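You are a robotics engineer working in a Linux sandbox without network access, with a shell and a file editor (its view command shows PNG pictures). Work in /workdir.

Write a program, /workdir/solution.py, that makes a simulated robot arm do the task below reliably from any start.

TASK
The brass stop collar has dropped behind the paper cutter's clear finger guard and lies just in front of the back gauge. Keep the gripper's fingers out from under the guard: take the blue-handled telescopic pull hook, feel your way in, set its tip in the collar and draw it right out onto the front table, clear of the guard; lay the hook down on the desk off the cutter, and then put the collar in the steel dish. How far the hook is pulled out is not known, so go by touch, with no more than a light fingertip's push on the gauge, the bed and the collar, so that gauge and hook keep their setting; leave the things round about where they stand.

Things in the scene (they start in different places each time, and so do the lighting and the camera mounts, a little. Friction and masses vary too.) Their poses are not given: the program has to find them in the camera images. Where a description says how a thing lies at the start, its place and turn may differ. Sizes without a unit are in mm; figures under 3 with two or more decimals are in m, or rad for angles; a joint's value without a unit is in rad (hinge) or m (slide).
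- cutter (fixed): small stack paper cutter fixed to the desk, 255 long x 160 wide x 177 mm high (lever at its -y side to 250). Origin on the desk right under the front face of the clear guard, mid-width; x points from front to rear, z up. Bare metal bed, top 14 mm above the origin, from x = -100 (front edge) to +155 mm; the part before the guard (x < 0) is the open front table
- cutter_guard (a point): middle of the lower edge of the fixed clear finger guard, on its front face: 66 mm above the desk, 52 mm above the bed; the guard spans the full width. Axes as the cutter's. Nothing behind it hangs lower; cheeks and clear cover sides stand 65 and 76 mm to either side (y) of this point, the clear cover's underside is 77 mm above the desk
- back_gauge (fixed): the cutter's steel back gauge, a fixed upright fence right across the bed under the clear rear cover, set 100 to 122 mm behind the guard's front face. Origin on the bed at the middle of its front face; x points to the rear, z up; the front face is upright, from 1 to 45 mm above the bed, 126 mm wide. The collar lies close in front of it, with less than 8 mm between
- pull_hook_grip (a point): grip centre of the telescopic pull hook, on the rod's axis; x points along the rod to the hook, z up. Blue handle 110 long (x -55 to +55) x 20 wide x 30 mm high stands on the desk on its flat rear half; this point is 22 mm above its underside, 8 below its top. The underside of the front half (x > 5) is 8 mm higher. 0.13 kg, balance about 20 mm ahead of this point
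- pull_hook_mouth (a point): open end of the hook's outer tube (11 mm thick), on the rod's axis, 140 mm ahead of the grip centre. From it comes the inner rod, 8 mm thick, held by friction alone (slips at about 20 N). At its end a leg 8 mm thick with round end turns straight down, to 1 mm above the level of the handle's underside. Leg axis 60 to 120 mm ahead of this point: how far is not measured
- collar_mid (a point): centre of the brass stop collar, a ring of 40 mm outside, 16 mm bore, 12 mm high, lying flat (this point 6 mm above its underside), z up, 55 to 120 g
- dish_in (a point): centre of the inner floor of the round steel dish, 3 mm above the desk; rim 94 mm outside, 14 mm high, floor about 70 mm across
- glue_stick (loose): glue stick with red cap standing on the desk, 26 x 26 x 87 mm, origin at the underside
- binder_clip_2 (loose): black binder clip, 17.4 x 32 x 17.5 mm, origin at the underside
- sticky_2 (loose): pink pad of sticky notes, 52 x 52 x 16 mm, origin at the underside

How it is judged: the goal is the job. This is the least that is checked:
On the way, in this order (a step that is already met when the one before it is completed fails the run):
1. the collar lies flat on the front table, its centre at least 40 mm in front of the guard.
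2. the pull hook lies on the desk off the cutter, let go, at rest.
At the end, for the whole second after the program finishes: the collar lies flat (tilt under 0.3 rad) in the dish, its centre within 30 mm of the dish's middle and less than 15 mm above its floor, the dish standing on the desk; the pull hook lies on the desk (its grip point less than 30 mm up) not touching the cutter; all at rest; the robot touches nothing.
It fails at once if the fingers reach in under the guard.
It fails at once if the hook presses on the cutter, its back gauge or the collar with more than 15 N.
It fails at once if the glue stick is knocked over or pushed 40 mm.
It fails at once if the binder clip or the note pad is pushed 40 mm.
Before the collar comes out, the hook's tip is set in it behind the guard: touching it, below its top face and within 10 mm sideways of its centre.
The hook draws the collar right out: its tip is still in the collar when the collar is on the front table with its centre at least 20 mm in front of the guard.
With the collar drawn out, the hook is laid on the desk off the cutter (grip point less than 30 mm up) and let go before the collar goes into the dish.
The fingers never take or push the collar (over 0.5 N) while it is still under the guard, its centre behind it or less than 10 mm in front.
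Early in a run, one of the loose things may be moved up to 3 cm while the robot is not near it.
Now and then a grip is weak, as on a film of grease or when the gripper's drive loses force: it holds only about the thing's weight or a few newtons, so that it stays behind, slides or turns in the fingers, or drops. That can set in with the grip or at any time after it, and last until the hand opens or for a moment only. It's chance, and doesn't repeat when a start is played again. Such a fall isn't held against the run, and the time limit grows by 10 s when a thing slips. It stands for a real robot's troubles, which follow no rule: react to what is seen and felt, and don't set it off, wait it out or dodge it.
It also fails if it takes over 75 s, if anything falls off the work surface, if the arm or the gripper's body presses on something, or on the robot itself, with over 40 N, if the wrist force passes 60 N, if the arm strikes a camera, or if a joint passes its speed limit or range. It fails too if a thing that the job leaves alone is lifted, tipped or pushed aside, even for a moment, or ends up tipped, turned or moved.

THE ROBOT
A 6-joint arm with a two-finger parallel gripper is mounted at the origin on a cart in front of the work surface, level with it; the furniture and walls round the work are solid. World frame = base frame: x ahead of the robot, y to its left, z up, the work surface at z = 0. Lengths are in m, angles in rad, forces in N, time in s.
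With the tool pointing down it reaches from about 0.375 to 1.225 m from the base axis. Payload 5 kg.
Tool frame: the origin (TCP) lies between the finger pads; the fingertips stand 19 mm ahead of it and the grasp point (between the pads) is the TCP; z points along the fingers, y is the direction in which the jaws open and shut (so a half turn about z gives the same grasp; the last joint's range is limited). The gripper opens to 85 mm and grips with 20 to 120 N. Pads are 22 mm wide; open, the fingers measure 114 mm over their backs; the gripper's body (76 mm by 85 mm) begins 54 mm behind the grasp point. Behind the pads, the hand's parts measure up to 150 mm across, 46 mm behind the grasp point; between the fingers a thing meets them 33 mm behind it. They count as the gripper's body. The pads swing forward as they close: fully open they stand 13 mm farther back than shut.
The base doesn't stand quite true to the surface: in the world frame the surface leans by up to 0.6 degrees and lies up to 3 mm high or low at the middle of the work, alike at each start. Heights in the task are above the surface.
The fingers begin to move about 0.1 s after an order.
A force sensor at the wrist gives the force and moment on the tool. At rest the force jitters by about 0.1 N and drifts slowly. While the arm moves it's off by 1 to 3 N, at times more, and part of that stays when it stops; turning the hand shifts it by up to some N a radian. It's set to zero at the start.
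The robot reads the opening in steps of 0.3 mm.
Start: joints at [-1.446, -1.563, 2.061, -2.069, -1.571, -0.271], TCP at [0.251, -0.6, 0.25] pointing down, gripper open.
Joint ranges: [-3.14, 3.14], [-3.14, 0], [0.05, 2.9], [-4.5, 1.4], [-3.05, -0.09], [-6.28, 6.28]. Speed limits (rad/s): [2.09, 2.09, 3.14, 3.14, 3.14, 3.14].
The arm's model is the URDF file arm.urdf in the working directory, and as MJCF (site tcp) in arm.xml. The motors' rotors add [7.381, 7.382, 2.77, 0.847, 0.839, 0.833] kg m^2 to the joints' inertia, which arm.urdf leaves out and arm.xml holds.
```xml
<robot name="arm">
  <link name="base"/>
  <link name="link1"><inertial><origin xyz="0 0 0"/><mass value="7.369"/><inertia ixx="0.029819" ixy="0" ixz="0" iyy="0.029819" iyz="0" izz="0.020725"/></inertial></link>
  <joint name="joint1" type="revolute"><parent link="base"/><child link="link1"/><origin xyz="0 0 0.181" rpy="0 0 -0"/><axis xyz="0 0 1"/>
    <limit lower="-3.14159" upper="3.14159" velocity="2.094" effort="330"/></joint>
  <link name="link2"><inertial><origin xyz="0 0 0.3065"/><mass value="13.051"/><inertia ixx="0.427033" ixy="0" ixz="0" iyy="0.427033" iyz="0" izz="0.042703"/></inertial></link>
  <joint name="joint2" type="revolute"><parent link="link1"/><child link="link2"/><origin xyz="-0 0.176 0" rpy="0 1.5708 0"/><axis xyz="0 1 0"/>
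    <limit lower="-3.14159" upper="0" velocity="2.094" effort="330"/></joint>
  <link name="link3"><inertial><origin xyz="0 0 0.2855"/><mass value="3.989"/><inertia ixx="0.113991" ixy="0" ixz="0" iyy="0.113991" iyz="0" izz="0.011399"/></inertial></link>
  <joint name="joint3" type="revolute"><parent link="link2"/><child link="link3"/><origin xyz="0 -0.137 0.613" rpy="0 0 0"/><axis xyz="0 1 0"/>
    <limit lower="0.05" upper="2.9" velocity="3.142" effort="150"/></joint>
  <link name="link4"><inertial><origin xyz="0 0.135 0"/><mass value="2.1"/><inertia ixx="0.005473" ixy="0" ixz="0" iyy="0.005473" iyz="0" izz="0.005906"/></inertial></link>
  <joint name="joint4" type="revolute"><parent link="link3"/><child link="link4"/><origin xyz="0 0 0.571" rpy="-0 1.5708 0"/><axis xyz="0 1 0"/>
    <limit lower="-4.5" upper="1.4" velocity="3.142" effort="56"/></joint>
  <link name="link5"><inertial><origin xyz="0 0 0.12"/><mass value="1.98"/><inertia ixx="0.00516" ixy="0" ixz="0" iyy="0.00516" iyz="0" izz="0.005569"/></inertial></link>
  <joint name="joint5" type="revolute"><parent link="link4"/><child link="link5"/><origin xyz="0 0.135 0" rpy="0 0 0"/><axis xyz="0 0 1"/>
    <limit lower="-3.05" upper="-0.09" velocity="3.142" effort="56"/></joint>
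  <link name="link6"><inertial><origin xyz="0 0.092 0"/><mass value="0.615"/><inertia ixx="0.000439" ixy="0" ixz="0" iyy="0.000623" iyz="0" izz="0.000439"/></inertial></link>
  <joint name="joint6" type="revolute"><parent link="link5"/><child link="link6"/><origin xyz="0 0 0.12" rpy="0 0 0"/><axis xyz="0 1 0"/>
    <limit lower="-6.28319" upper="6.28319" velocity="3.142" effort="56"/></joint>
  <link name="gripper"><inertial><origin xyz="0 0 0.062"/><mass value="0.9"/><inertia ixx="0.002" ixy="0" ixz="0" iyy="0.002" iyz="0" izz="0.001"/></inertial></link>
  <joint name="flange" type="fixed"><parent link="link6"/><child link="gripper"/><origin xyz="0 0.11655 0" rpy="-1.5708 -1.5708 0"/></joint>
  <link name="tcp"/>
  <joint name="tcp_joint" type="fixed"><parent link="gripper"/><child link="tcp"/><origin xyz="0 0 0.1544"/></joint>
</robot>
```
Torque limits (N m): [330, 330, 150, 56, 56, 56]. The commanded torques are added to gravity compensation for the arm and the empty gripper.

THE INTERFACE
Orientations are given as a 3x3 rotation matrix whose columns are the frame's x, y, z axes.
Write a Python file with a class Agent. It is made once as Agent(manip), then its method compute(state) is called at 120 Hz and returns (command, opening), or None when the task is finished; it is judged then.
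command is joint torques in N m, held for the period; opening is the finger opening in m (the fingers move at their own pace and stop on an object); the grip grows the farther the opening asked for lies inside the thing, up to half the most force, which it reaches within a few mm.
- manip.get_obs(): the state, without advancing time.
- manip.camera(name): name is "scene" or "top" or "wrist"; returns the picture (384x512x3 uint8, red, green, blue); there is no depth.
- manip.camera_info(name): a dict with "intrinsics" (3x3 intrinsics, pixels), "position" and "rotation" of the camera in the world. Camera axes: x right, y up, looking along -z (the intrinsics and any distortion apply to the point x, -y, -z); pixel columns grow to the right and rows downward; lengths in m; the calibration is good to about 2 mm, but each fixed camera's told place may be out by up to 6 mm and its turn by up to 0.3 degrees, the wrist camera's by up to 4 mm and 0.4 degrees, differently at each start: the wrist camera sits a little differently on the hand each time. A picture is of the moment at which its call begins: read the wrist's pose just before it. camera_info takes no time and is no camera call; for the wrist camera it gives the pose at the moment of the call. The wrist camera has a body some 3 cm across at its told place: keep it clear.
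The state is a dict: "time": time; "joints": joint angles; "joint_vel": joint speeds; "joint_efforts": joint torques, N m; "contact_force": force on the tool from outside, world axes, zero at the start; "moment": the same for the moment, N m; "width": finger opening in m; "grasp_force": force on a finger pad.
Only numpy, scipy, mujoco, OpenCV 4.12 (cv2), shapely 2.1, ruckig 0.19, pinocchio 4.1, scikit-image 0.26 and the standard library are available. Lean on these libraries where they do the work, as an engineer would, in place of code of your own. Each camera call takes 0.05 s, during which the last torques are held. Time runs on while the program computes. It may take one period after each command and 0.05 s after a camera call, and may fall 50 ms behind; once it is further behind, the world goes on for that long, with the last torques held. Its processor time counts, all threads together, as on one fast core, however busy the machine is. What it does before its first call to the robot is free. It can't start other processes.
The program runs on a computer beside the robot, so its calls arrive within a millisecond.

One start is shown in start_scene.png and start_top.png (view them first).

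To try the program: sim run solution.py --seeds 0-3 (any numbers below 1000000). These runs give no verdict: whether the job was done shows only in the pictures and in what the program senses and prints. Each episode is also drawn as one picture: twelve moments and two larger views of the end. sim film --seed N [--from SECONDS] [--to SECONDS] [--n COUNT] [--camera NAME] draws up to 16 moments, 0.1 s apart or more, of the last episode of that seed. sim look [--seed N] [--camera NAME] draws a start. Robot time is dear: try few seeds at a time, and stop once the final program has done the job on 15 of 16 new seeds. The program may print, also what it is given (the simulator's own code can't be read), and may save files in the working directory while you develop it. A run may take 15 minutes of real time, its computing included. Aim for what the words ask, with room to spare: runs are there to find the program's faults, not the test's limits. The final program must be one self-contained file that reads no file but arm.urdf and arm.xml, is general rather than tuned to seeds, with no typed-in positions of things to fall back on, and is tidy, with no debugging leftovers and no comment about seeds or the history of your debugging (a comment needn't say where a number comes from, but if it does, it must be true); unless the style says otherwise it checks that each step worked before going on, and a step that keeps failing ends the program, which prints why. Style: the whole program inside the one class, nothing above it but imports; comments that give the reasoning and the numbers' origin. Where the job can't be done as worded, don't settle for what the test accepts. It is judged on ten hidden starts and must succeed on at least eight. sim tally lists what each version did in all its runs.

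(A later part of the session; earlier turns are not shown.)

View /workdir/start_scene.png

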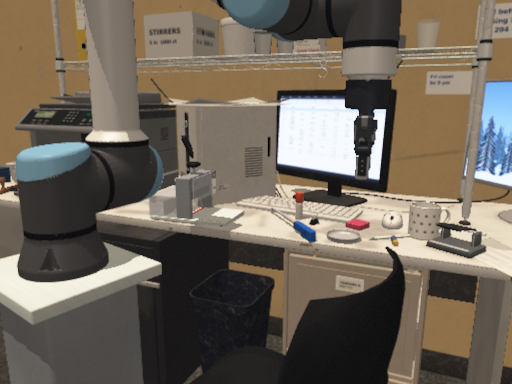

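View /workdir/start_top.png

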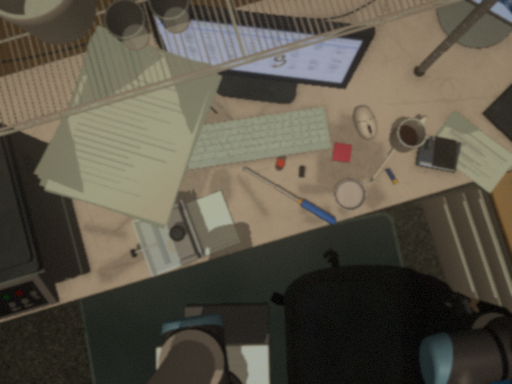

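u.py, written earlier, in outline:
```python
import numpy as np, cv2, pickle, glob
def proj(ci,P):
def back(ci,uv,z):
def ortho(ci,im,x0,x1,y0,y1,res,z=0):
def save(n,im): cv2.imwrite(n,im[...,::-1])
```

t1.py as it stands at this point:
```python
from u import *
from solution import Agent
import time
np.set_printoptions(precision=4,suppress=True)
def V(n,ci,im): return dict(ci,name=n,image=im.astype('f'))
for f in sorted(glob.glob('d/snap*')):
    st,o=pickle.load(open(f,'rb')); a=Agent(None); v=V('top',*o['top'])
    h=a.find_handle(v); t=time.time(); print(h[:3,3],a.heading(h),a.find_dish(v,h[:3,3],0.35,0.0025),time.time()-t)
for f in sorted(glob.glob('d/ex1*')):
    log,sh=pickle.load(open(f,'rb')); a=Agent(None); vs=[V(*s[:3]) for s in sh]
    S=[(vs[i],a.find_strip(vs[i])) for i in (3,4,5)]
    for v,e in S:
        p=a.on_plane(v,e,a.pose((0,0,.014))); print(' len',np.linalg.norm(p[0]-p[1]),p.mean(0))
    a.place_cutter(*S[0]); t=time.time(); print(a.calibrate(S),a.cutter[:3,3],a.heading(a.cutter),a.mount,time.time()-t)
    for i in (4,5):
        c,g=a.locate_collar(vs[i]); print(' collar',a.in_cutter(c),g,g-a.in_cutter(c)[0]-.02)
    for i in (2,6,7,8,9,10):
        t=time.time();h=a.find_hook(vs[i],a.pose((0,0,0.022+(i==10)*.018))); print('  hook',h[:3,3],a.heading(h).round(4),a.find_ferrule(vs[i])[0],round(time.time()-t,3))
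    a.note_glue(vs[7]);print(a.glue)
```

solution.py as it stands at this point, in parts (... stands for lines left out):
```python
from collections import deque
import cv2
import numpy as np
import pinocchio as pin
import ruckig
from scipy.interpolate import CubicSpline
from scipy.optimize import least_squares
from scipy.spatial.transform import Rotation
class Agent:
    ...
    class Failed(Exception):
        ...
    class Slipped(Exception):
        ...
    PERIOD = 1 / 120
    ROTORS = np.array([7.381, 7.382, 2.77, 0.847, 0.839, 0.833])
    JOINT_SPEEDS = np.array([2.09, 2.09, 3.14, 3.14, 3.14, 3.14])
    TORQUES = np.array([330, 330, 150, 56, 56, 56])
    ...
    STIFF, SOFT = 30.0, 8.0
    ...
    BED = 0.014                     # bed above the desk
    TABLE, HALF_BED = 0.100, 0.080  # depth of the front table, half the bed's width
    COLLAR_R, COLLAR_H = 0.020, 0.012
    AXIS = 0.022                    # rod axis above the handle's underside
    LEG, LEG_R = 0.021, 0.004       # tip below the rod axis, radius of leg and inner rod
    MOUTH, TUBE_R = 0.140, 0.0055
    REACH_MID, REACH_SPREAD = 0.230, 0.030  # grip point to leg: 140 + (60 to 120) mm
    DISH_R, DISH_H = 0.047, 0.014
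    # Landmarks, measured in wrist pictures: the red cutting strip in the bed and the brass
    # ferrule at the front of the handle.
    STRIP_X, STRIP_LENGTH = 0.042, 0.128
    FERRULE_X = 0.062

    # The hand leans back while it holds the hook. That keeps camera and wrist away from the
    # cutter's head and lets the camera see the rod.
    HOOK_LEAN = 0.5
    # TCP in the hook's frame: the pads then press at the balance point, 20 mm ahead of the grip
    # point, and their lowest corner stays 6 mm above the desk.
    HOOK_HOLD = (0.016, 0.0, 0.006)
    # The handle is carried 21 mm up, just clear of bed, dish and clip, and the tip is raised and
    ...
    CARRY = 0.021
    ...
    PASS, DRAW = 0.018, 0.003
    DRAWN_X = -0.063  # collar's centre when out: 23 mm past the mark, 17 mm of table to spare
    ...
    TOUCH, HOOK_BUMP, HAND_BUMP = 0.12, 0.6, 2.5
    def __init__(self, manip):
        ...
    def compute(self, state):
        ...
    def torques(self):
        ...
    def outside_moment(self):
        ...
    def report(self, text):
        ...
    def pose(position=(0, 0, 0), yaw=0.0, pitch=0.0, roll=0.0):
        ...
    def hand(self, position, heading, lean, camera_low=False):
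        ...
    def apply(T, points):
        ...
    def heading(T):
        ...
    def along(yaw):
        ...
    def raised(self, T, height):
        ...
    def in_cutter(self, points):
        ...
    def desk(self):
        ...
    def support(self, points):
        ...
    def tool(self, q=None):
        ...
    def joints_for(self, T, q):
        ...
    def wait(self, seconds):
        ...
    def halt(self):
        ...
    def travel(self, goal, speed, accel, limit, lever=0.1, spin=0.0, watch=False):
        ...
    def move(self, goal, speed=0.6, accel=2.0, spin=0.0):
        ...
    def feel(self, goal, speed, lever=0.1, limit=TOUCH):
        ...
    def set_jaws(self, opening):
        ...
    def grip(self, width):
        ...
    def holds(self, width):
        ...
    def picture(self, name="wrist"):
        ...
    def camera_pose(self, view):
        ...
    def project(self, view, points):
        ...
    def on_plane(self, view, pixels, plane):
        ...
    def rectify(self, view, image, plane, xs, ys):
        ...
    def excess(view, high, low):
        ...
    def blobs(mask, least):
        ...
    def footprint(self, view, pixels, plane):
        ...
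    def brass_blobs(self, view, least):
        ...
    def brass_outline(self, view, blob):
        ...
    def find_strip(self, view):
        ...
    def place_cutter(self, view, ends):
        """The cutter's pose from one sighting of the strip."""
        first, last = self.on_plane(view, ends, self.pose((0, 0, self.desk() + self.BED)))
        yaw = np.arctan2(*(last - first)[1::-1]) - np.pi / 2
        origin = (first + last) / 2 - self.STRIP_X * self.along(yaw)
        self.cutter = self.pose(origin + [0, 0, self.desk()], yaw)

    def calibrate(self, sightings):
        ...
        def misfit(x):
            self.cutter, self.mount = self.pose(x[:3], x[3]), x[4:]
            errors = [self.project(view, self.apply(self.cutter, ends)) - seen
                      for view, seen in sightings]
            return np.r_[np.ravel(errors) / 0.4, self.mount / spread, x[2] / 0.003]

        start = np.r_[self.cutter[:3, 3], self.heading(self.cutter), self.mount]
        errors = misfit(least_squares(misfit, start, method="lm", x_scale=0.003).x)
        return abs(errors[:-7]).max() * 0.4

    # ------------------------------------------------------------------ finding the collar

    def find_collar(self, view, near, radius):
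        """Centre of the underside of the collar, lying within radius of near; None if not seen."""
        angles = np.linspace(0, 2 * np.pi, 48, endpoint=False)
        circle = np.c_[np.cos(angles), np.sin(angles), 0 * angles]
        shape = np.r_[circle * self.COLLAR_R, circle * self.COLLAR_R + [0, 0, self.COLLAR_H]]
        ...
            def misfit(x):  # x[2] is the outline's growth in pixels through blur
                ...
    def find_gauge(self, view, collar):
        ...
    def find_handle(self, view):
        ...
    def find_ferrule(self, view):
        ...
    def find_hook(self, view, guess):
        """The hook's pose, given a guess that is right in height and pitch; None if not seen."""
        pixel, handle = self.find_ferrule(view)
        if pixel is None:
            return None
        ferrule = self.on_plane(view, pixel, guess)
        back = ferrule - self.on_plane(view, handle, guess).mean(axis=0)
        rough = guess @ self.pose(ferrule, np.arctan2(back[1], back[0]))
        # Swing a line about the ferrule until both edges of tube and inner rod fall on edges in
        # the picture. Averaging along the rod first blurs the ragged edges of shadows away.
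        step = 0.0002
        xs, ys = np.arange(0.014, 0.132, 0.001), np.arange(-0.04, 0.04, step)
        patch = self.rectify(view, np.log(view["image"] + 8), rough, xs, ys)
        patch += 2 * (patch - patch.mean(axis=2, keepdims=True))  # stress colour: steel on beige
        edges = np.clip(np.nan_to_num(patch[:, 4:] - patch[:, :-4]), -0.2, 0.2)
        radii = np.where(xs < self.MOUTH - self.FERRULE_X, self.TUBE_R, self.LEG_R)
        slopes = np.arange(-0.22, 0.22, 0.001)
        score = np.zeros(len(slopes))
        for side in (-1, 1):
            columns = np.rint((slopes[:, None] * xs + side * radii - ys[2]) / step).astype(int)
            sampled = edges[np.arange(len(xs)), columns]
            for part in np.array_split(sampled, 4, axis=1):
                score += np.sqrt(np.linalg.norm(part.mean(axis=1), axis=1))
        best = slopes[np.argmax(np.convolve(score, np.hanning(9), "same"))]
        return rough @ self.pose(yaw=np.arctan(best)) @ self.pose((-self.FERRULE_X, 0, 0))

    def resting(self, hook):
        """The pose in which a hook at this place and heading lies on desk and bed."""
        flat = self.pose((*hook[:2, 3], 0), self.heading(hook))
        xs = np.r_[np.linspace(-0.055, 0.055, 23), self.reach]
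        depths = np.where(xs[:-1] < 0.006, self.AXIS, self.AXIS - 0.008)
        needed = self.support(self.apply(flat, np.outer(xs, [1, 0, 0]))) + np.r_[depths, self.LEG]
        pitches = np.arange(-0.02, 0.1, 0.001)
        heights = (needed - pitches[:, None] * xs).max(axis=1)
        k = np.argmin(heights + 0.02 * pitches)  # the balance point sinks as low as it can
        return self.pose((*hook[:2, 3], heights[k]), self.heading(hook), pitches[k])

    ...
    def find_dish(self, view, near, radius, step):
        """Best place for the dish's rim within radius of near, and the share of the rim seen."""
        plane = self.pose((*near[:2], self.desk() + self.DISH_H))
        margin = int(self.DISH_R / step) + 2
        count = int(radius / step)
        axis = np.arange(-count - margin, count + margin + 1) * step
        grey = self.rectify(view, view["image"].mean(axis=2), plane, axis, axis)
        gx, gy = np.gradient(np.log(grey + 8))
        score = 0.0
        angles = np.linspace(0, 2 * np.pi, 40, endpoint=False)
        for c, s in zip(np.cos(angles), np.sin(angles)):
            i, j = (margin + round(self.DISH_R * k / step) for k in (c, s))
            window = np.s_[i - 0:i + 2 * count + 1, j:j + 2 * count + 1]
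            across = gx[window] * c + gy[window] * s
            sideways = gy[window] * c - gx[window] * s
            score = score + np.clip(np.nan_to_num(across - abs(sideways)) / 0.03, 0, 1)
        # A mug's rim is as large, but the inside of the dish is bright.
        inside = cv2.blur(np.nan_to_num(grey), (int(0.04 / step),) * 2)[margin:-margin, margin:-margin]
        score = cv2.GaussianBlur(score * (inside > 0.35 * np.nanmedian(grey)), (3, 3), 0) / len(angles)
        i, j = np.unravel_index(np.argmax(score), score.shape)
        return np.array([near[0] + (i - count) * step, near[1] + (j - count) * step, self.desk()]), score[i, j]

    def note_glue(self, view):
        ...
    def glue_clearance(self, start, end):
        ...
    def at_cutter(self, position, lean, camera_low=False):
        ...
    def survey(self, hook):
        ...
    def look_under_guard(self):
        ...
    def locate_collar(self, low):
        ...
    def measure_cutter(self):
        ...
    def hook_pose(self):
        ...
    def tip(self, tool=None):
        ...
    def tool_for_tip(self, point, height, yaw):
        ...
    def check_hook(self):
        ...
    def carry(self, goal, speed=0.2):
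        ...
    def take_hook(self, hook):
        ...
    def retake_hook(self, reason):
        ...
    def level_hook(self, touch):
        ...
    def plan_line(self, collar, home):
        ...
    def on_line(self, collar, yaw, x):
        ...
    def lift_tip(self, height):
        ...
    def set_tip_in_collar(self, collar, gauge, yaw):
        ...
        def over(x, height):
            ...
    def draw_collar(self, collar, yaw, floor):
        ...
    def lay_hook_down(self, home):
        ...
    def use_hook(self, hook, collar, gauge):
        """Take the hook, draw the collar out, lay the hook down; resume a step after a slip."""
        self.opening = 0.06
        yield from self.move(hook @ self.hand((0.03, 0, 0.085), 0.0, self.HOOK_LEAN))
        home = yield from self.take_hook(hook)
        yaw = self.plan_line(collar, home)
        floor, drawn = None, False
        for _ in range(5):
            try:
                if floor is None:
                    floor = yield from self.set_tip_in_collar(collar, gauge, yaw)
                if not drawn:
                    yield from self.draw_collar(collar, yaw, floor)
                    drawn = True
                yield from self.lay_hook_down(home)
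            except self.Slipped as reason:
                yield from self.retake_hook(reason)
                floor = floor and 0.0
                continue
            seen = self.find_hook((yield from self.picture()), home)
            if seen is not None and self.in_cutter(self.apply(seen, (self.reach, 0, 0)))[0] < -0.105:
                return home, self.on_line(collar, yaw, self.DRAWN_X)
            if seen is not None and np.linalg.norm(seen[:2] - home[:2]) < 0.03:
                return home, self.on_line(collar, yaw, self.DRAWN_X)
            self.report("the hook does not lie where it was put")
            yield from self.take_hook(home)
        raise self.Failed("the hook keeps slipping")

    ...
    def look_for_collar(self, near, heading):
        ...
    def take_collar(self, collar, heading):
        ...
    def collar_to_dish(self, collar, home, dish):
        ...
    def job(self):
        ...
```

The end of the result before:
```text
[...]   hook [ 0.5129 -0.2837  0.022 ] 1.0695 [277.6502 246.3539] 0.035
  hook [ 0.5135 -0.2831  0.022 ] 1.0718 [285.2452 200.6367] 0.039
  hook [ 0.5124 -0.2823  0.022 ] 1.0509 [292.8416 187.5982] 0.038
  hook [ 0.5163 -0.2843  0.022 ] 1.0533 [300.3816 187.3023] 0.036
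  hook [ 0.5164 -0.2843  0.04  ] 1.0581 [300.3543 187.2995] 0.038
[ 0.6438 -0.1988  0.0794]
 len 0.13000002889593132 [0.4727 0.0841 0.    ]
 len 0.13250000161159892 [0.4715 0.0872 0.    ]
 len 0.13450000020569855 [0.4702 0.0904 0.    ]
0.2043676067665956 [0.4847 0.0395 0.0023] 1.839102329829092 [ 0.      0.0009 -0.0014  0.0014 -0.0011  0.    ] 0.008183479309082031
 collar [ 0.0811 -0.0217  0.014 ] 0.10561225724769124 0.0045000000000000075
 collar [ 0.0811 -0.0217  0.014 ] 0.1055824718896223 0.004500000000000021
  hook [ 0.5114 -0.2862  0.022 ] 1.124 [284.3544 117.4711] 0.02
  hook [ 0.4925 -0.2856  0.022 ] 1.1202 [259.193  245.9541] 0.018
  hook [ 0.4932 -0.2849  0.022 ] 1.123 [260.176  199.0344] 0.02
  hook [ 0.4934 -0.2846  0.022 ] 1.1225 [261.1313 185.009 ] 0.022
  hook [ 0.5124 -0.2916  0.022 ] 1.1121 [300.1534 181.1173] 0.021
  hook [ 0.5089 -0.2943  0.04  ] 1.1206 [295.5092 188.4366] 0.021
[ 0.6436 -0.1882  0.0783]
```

```bash
cd /workdir; python - <<'E'
from u import *
A=[]
for f in sorted(glob.glob('d/ex1*'))[:2]:
    log,sh=pickle.load(open(f,'rb'))
    A.append(np.hstack([cv2.resize(sh[i][2][r:r+130,170:410],None,fx=3.5,fy=3.5,interpolation=cv2.INTER_CUBIC) for i,r in ((3,200),(5,190))]))
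save('pics/a.png',np.clip(np.vstack(A)*1.5,0,255).astype('u1'))
E
```

View /workdir/pics/a.png

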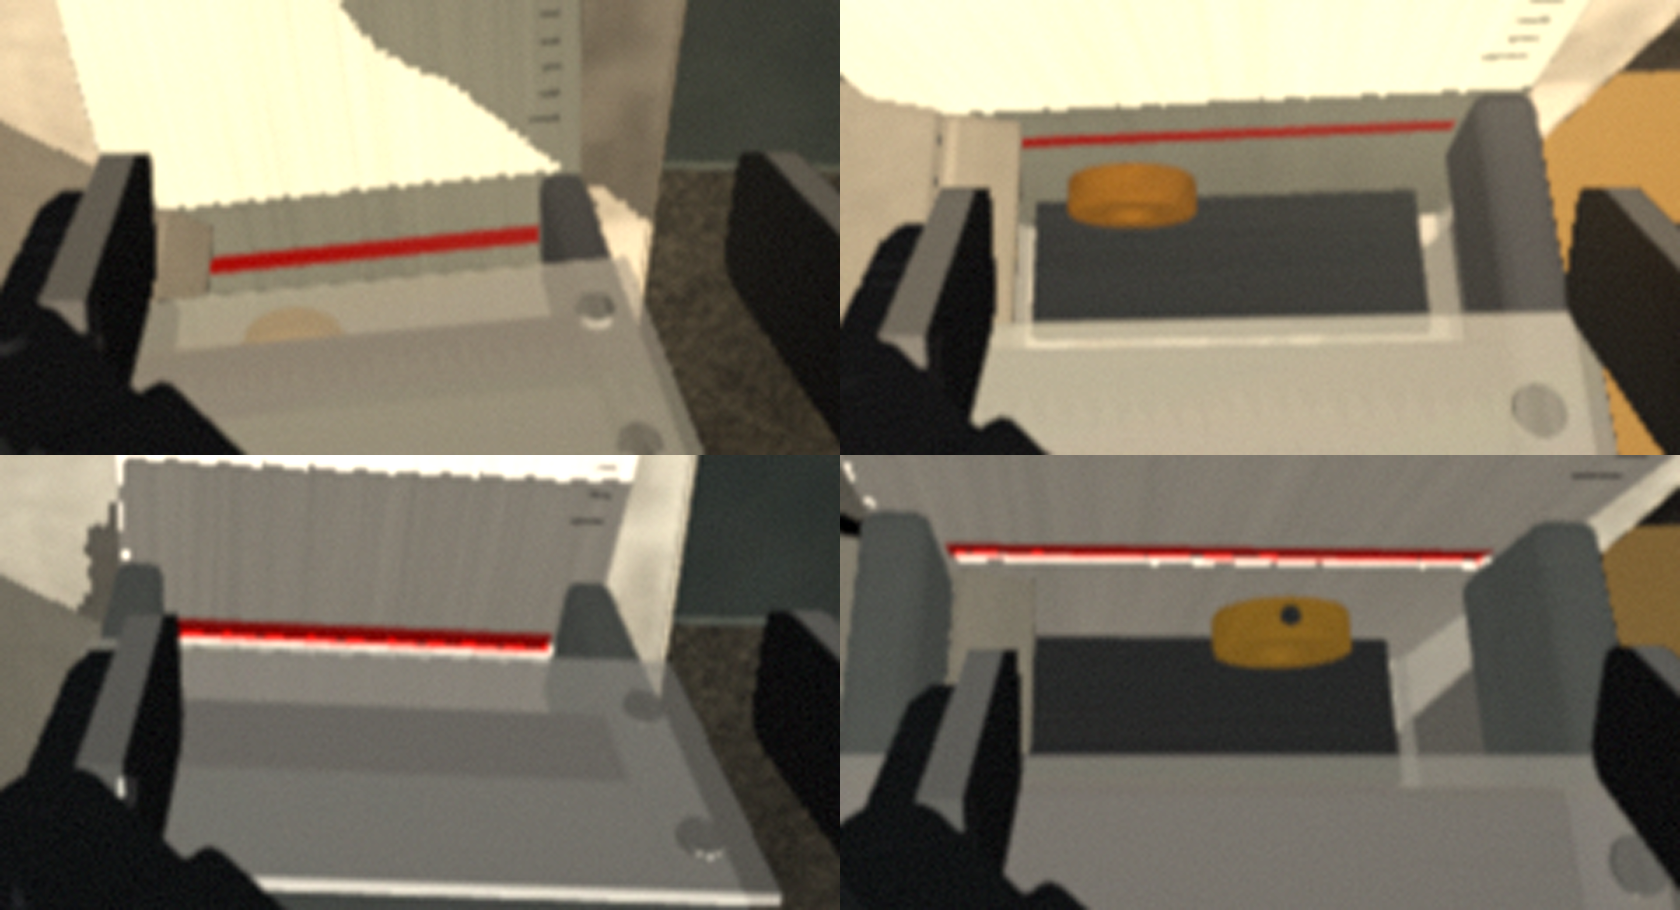

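```bash
cd /workdir; cat > t2.py <<'E'
from u import *
from solution import Agent
def V(n,ci,im): return dict(ci,name=n,image=im.astype('f'))
rows=[]
for f in sorted(glob.glob('d/ex1*')):
    log,sh=pickle.load(open(f,'rb')); a=Agent(None); vs=[V(*s[:3]) for s in sh]; r=[]
    for i in (2,7,8,9,10):
        h=a.find_hook(vs[i],a.pose((0,0,0.024+(i==10)*.018)))
        xs=np.arange(0.2,0.02,-0.0005);ys=np.arange(-0.015,0.015,0.0001)
        p=np.nan_to_num(a.rectify(vs[i],vs[i]['image'],h,xs,ys))
        p=np.clip(p*1.3,0,255).astype('u1')
        for y in (-55,55): p[120:280:6,150+y]=(255,0,0)
        for y in (-40,40): p[0:120:6,150+y]=(255,0,0)
        r.append(p)
    rows.append(np.hstack(r))
save('pics/a.png',np.vstack(rows))
E
python t2.py
```

View /workdir/pics/a.png

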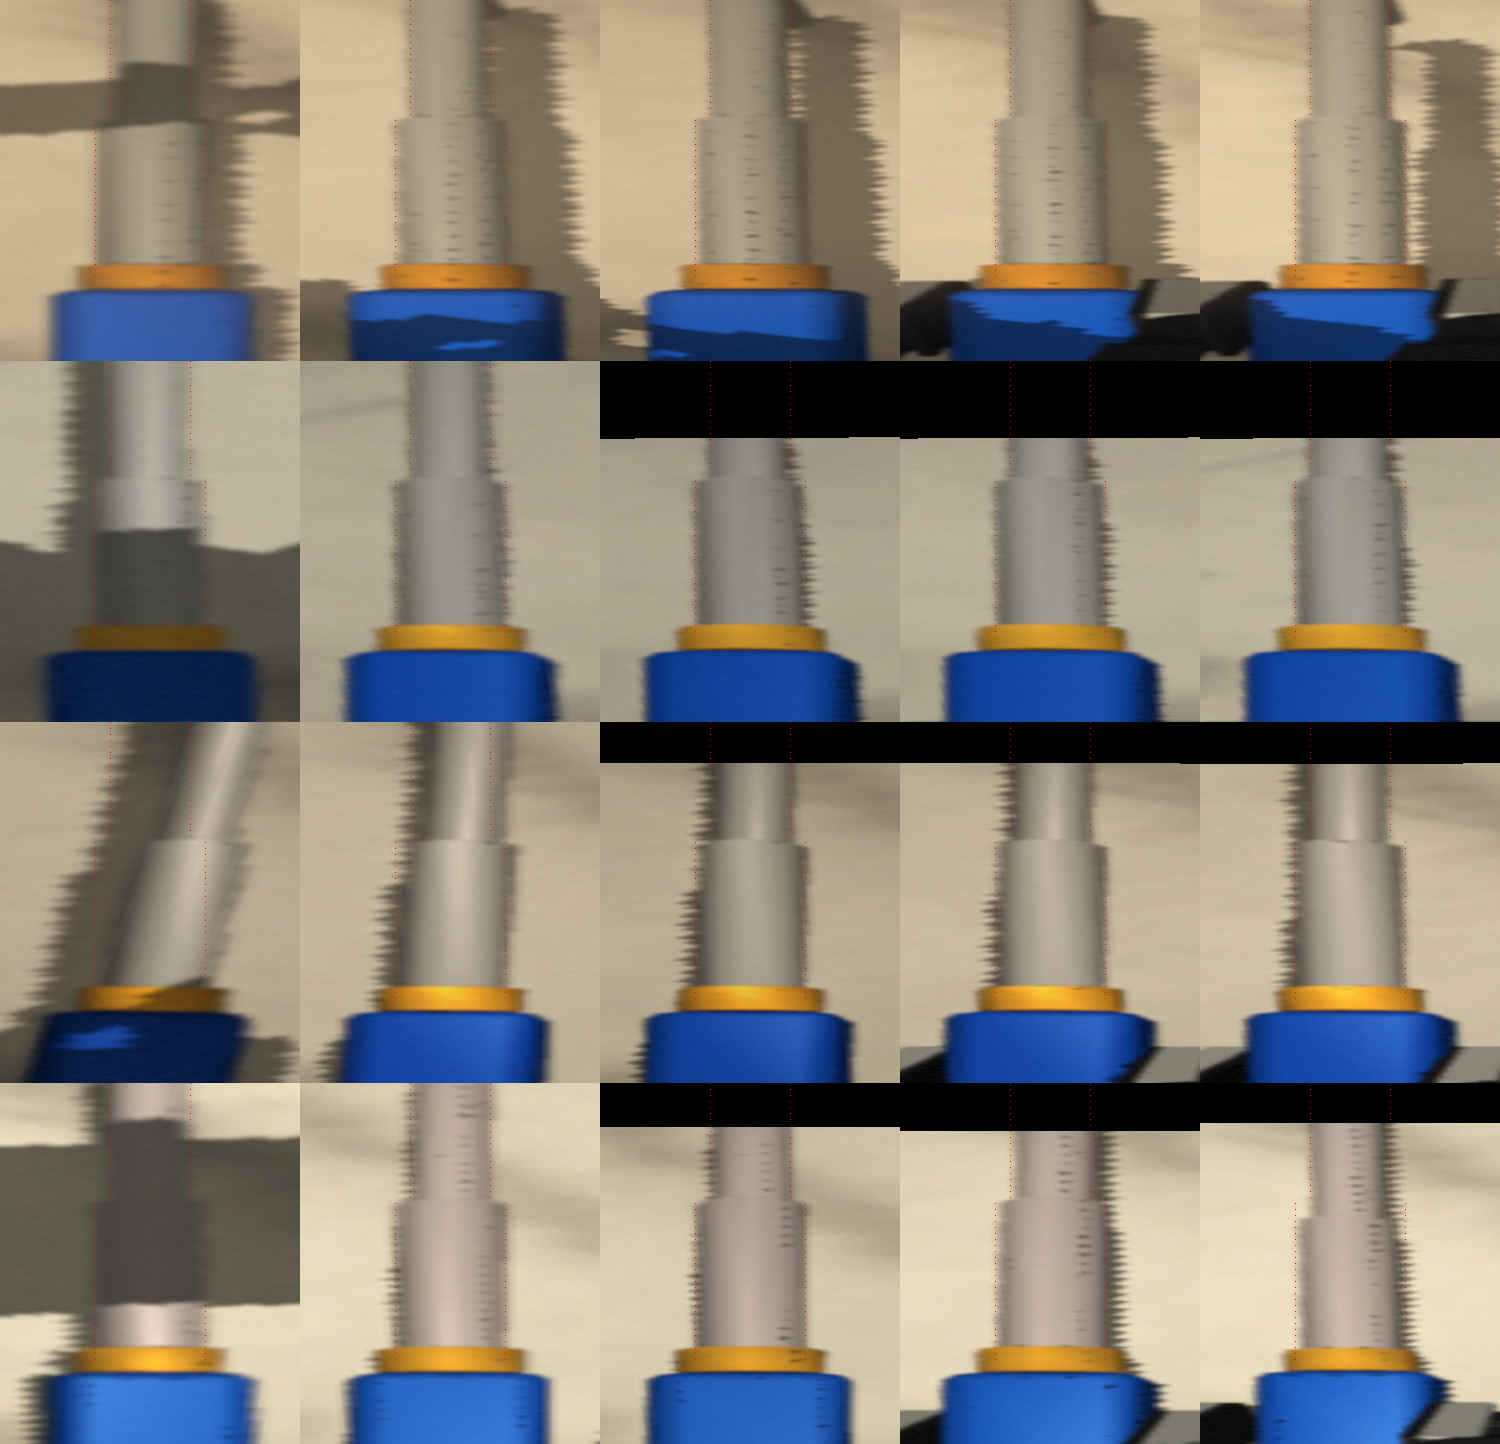

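```bash
cd /workdir; python - <<'E'
s=open('solution.py').read()
a=s.index("        # Swing a line about the ferrule"); b=s.index("    def resting(")
s=s[:a]+'''        return self.swung(rough, self.rod_score(view, rough))

    def rod_score(self, view, pivot):
        """How well the rod fits the picture for each of SLOPES about the ferrule at pivot.

        A shadow often runs alongside and makes a stronger edge than the rod. So the score rests on
        what a shadow lacks: a change of hue, and a dark rim with a brighter middle inside it.
        """
        step = 0.0002
        xs, ys = np.arange(0.012, 0.132, 0.001), np.arange(-0.04, 0.04, step)
        patch = self.rectify(view, np.log(view["image"] + 8), pivot, xs, ys)
        light = patch.mean(axis=2)
        hue = patch - light[..., None]
        radii = np.where(xs < self.MOUTH - self.FERRULE_X, self.TUBE_R, self.LEG_R)

        def sample(image, side, offset):  # means over six stretches of the rod, for every slope
            columns = np.rint((self.SLOPES[:, None] * xs + side * (radii + offset) - ys[0]) / step)
            values = image[np.arange(len(xs)), columns.astype(int)]
            return values.reshape(len(values), 6, 20, -1).mean(axis=2)

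        score = 0.0
        for side in (-1, 1):
            rim = sample(light, side, -0.0005)
            change = sample(hue, side, 0.0007) - sample(hue, side, -0.0007)
            score = score + (np.clip(sample(light, side, -0.0022) - rim, -0.3, 0.3)
                             + np.tanh((sample(light, side, 0.0006) - rim) / 0.25) * 0.25
                             + 4 * np.linalg.norm(change, axis=2, keepdims=True))
        return np.nansum(score, axis=(1, 2))

    def swung(self, pivot, score):
        """The hook's pose with its ferrule at pivot and its rod along the best slope."""
        best = self.SLOPES[np.argmax(np.convolve(score, np.hanning(7), "same"))]
        return pivot @ self.pose(yaw=np.arctan(best)) @ self.pose((-self.FERRULE_X, 0, 0))

'''+s[b:]
s=s.replace("    FERRULE_X = 0.062\n","    FERRULE_X = 0.062\n    SLOPES = np.arange(-0.22, 0.22, 0.001)  # directions in which the rod is sought\n")
a=s.index("            errors = [self.project(view, self.apply(self.cutter, ends))"); b=s.index("    # ------------------------------------------------------------------ finding the collar")
s=s[:a]+'''            errors = np.array([self.project(view, self.apply(self.cutter, ends)) - seen
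                               for view, seen in sightings]) / 0.4  # pixels are good to about 0.4
            # What stands next to the cutter can hide the -y end, so along the strip that end
            # counts only where it nearly agrees.
            errors[:, 0, 0] /= np.hypot(1, errors[:, 0, 0] / 2)
            return np.r_[errors.ravel(), self.mount / spread, x[2] / 0.003]

        start = np.r_[self.cutter[:3, 3], self.heading(self.cutter), self.mount]
        errors = misfit(least_squares(misfit, start, method="lm", x_scale=0.003).x)
        return abs(errors[:-7]).max() * 0.4

'''+s[b:]
s=s.replace("origin = (first + last) / 2 - self.STRIP_X * self.along(yaw)","origin = last - self.apply(self.pose(yaw=yaw), (self.STRIP_X, self.STRIP_LENGTH / 2, 0))")
a=s.index("        # A mug's rim"); b=s.index("        i, j = np.unravel_index")
s=s[:a]+'''        # A mug's rim is as large, but there is nothing as dark as coffee in the dish.
        disc = cv2.getStructuringElement(cv2.MORPH_ELLIPSE, (int(0.05 / step),) * 2)
        darkest = cv2.erode(np.nan_to_num(grey), disc)[margin:-margin, margin:-margin]
        if view["name"] == "top":
            score = score * (darkest > 0.35 * np.nanmedian(grey))
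        score = cv2.GaussianBlur(score, (3, 3), 0) / len(angles)
'''+s[b:]
s=s.replace("hook @ self.hand((0.03, 0, 0.085)","hook @ self.hand((0.03, 0, 0.095)")
open('solution.py','w').write(s)
E
python t1.py | grep -v len
```

```text
[ 0.5203 -0.3155  0.022 ] 0.9779567093220232 (array([ 0.5028, -0.563 ,  0.    ]), np.float64(0.6089578238461636)) 0.1347944736480713
[ 0.5048 -0.2695  0.022 ] 1.024816533376203 (array([ 0.5723, -0.322 ,  0.    ]), np.float64(0.8802459312708436)) 0.12346863746643066
[ 0.5114 -0.2931  0.022 ] 1.114874590809272 (array([ 0.6114, -0.3706,  0.    ]), np.float64(0.7546998478649758)) 0.11104512214660645
[ 0.5158 -0.283   0.022 ] 1.050196919434353 (array([ 0.6058, -0.343 ,  0.    ]), np.float64(0.7392060050828959)) 0.10855484008789062
[ 0.5044 -0.2749  0.022 ] 1.0081861773003586 (array([ 0.5794, -0.3449,  0.    ]), np.float64(0.8739427932204528)) 0.11248469352722168
[ 0.5099 -0.2912  0.022 ] 0.9430926098574783 (array([ 0.5724, -0.3737,  0.    ]), np.float64(0.8204244256692815)) 0.11109232902526855
[ 0.5048 -0.2708  0.022 ] 1.095142864131115 (array([ 0.7223, -0.5708,  0.    ]), np.float64(0.8058026172638403)) 0.11941337585449219
[ 0.509  -0.2964  0.022 ] 1.0372368984765292 (array([ 0.579 , -0.3539,  0.    ]), np.float64(0.8554365592768957)) 0.10600805282592773
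0.7986041973514281 [0.4931 0.0759 0.0034] 1.8994167245045017 [-0.      0.0011  0.0002  0.0007  0.0004 -0.0013] 0.016520261764526367
 collar [ 0.0866 -0.0263  0.014 ] 0.11008004630582643 0.0035000000000000066
 collar [ 0.087  -0.0265  0.014 ] 0.10998327196183338 0.003000000000000006
  hook [ 0.5134 -0.2768  0.022 ] 1.0426 [269.5642 109.4224] 0.035
  hook [ 0.499  -0.2947  0.022 ] 1.0407 [289.7959 270.2408] 0.027
  hook [ 0.4998 -0.2947  0.022 ] 1.0447 [302.8339 232.9637] 0.03
  hook [ 0.5    -0.2946  0.022 ] 1.0438 [315.8392 228.5902] 0.05
  hook [ 0.4927 -0.2899  0.022 ] 1.0816 [294.4349 228.1427] 0.053
  hook [ 0.4923 -0.2897  0.04  ] 1.079 [294.3782 228.1827] 0.053
[ 0.6591 -0.212   0.0794]
0.7696058001582978 [0.492  0.0419 0.0033] 1.7289760032713655 [ 0.      0.0017 -0.0005  0.0011  0.0003 -0.0014] 0.019437789916992188
 collar [0.0953 0.0239 0.014 ] 0.12030642797903152 0.005000000000000022
 collar [0.0964 0.0241 0.014 ] 0.12439502414321726 0.00800000000000001
  hook [ 0.519  -0.3122  0.022 ] 0.9872 [284.7478 113.0061] 0.041
  hook [ 0.5295 -0.302   0.022 ] 0.9935 [280.1463 227.8184] 0.042
  hook [ 0.5303 -0.3013  0.022 ] 0.9943 [288.7228 175.4427] 0.042
  hook [ 0.5308 -0.3013  0.022 ] 0.9969 [297.6066 155.4109] 0.043
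  hook [ 0.5317 -0.3018  0.022 ] 0.9935 [299.4233 155.2208] 0.043
  hook [ 0.5315 -0.3017  0.04  ] 0.9896 [299.7385 155.2009] 0.046
[ 0.6454 -0.218   0.0793]
0.21396580898857565 [0.4853 0.0431 0.0034] 1.7313758711737037 [-0.      0.0021  0.0012  0.0003 -0.0009  0.0006] 0.019862651824951172
 collar [0.0905 0.009  0.014 ] 0.11696528647076229 0.006500000000000023
 collar [0.0902 0.0089 0.014 ] 0.11617407659757617 0.006000000000000023
  hook [ 0.5109 -0.28    0.022 ] 1.064 [287.4131 112.8076] 0.04
  hook [ 0.5122 -0.2833  0.022 ] 1.0555 [277.6502 246.3539] 0.041
  hook [ 0.5128 -0.2827  0.022 ] 1.0598 [285.2452 200.6367] 0.04
  hook [ 0.5129 -0.2826  0.022 ] 1.0609 [292.8416 187.5982] 0.04
  hook [ 0.5163 -0.2843  0.022 ] 1.0533 [300.3816 187.3023] 0.043
  hook [ 0.5162 -0.2842  0.04  ] 1.0531 [300.3543 187.2995] 0.041
[ 0.6438 -0.1988  0.0794]
0.2038340041332276 [0.4847 0.0395 0.0023] 1.8390688406071896 [ 0.      0.0009 -0.0014  0.0014 -0.0011  0.    ] 0.011753320693969727
 collar [ 0.0811 -0.0217  0.014 ] 0.10561490679190275 0.0045000000000000075
 collar [ 0.0811 -0.0217  0.014 ] 0.10558309777807667 0.004500000000000021
  hook [ 0.5112 -0.2861  0.022 ] 1.119 [284.3544 117.4711] 0.029
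  hook [ 0.4925 -0.2856  0.022 ] 1.1212 [259.193  245.9541] 0.029
  hook [ 0.4932 -0.2848  0.022 ] 1.1229 [260.176  199.0344] 0.03
  hook [ 0.4934 -0.2846  0.022 ] 1.1234 [261.1313 185.009 ] 0.03
  hook [ 0.5131 -0.2918  0.022 ] 1.1231 [300.1534 181.1173] 0.03
  hook [ 0.509  -0.2943  0.04  ] 1.1215 [295.5092 188.4366] 0.031
[ 0.6437 -0.1882  0.0783]
```

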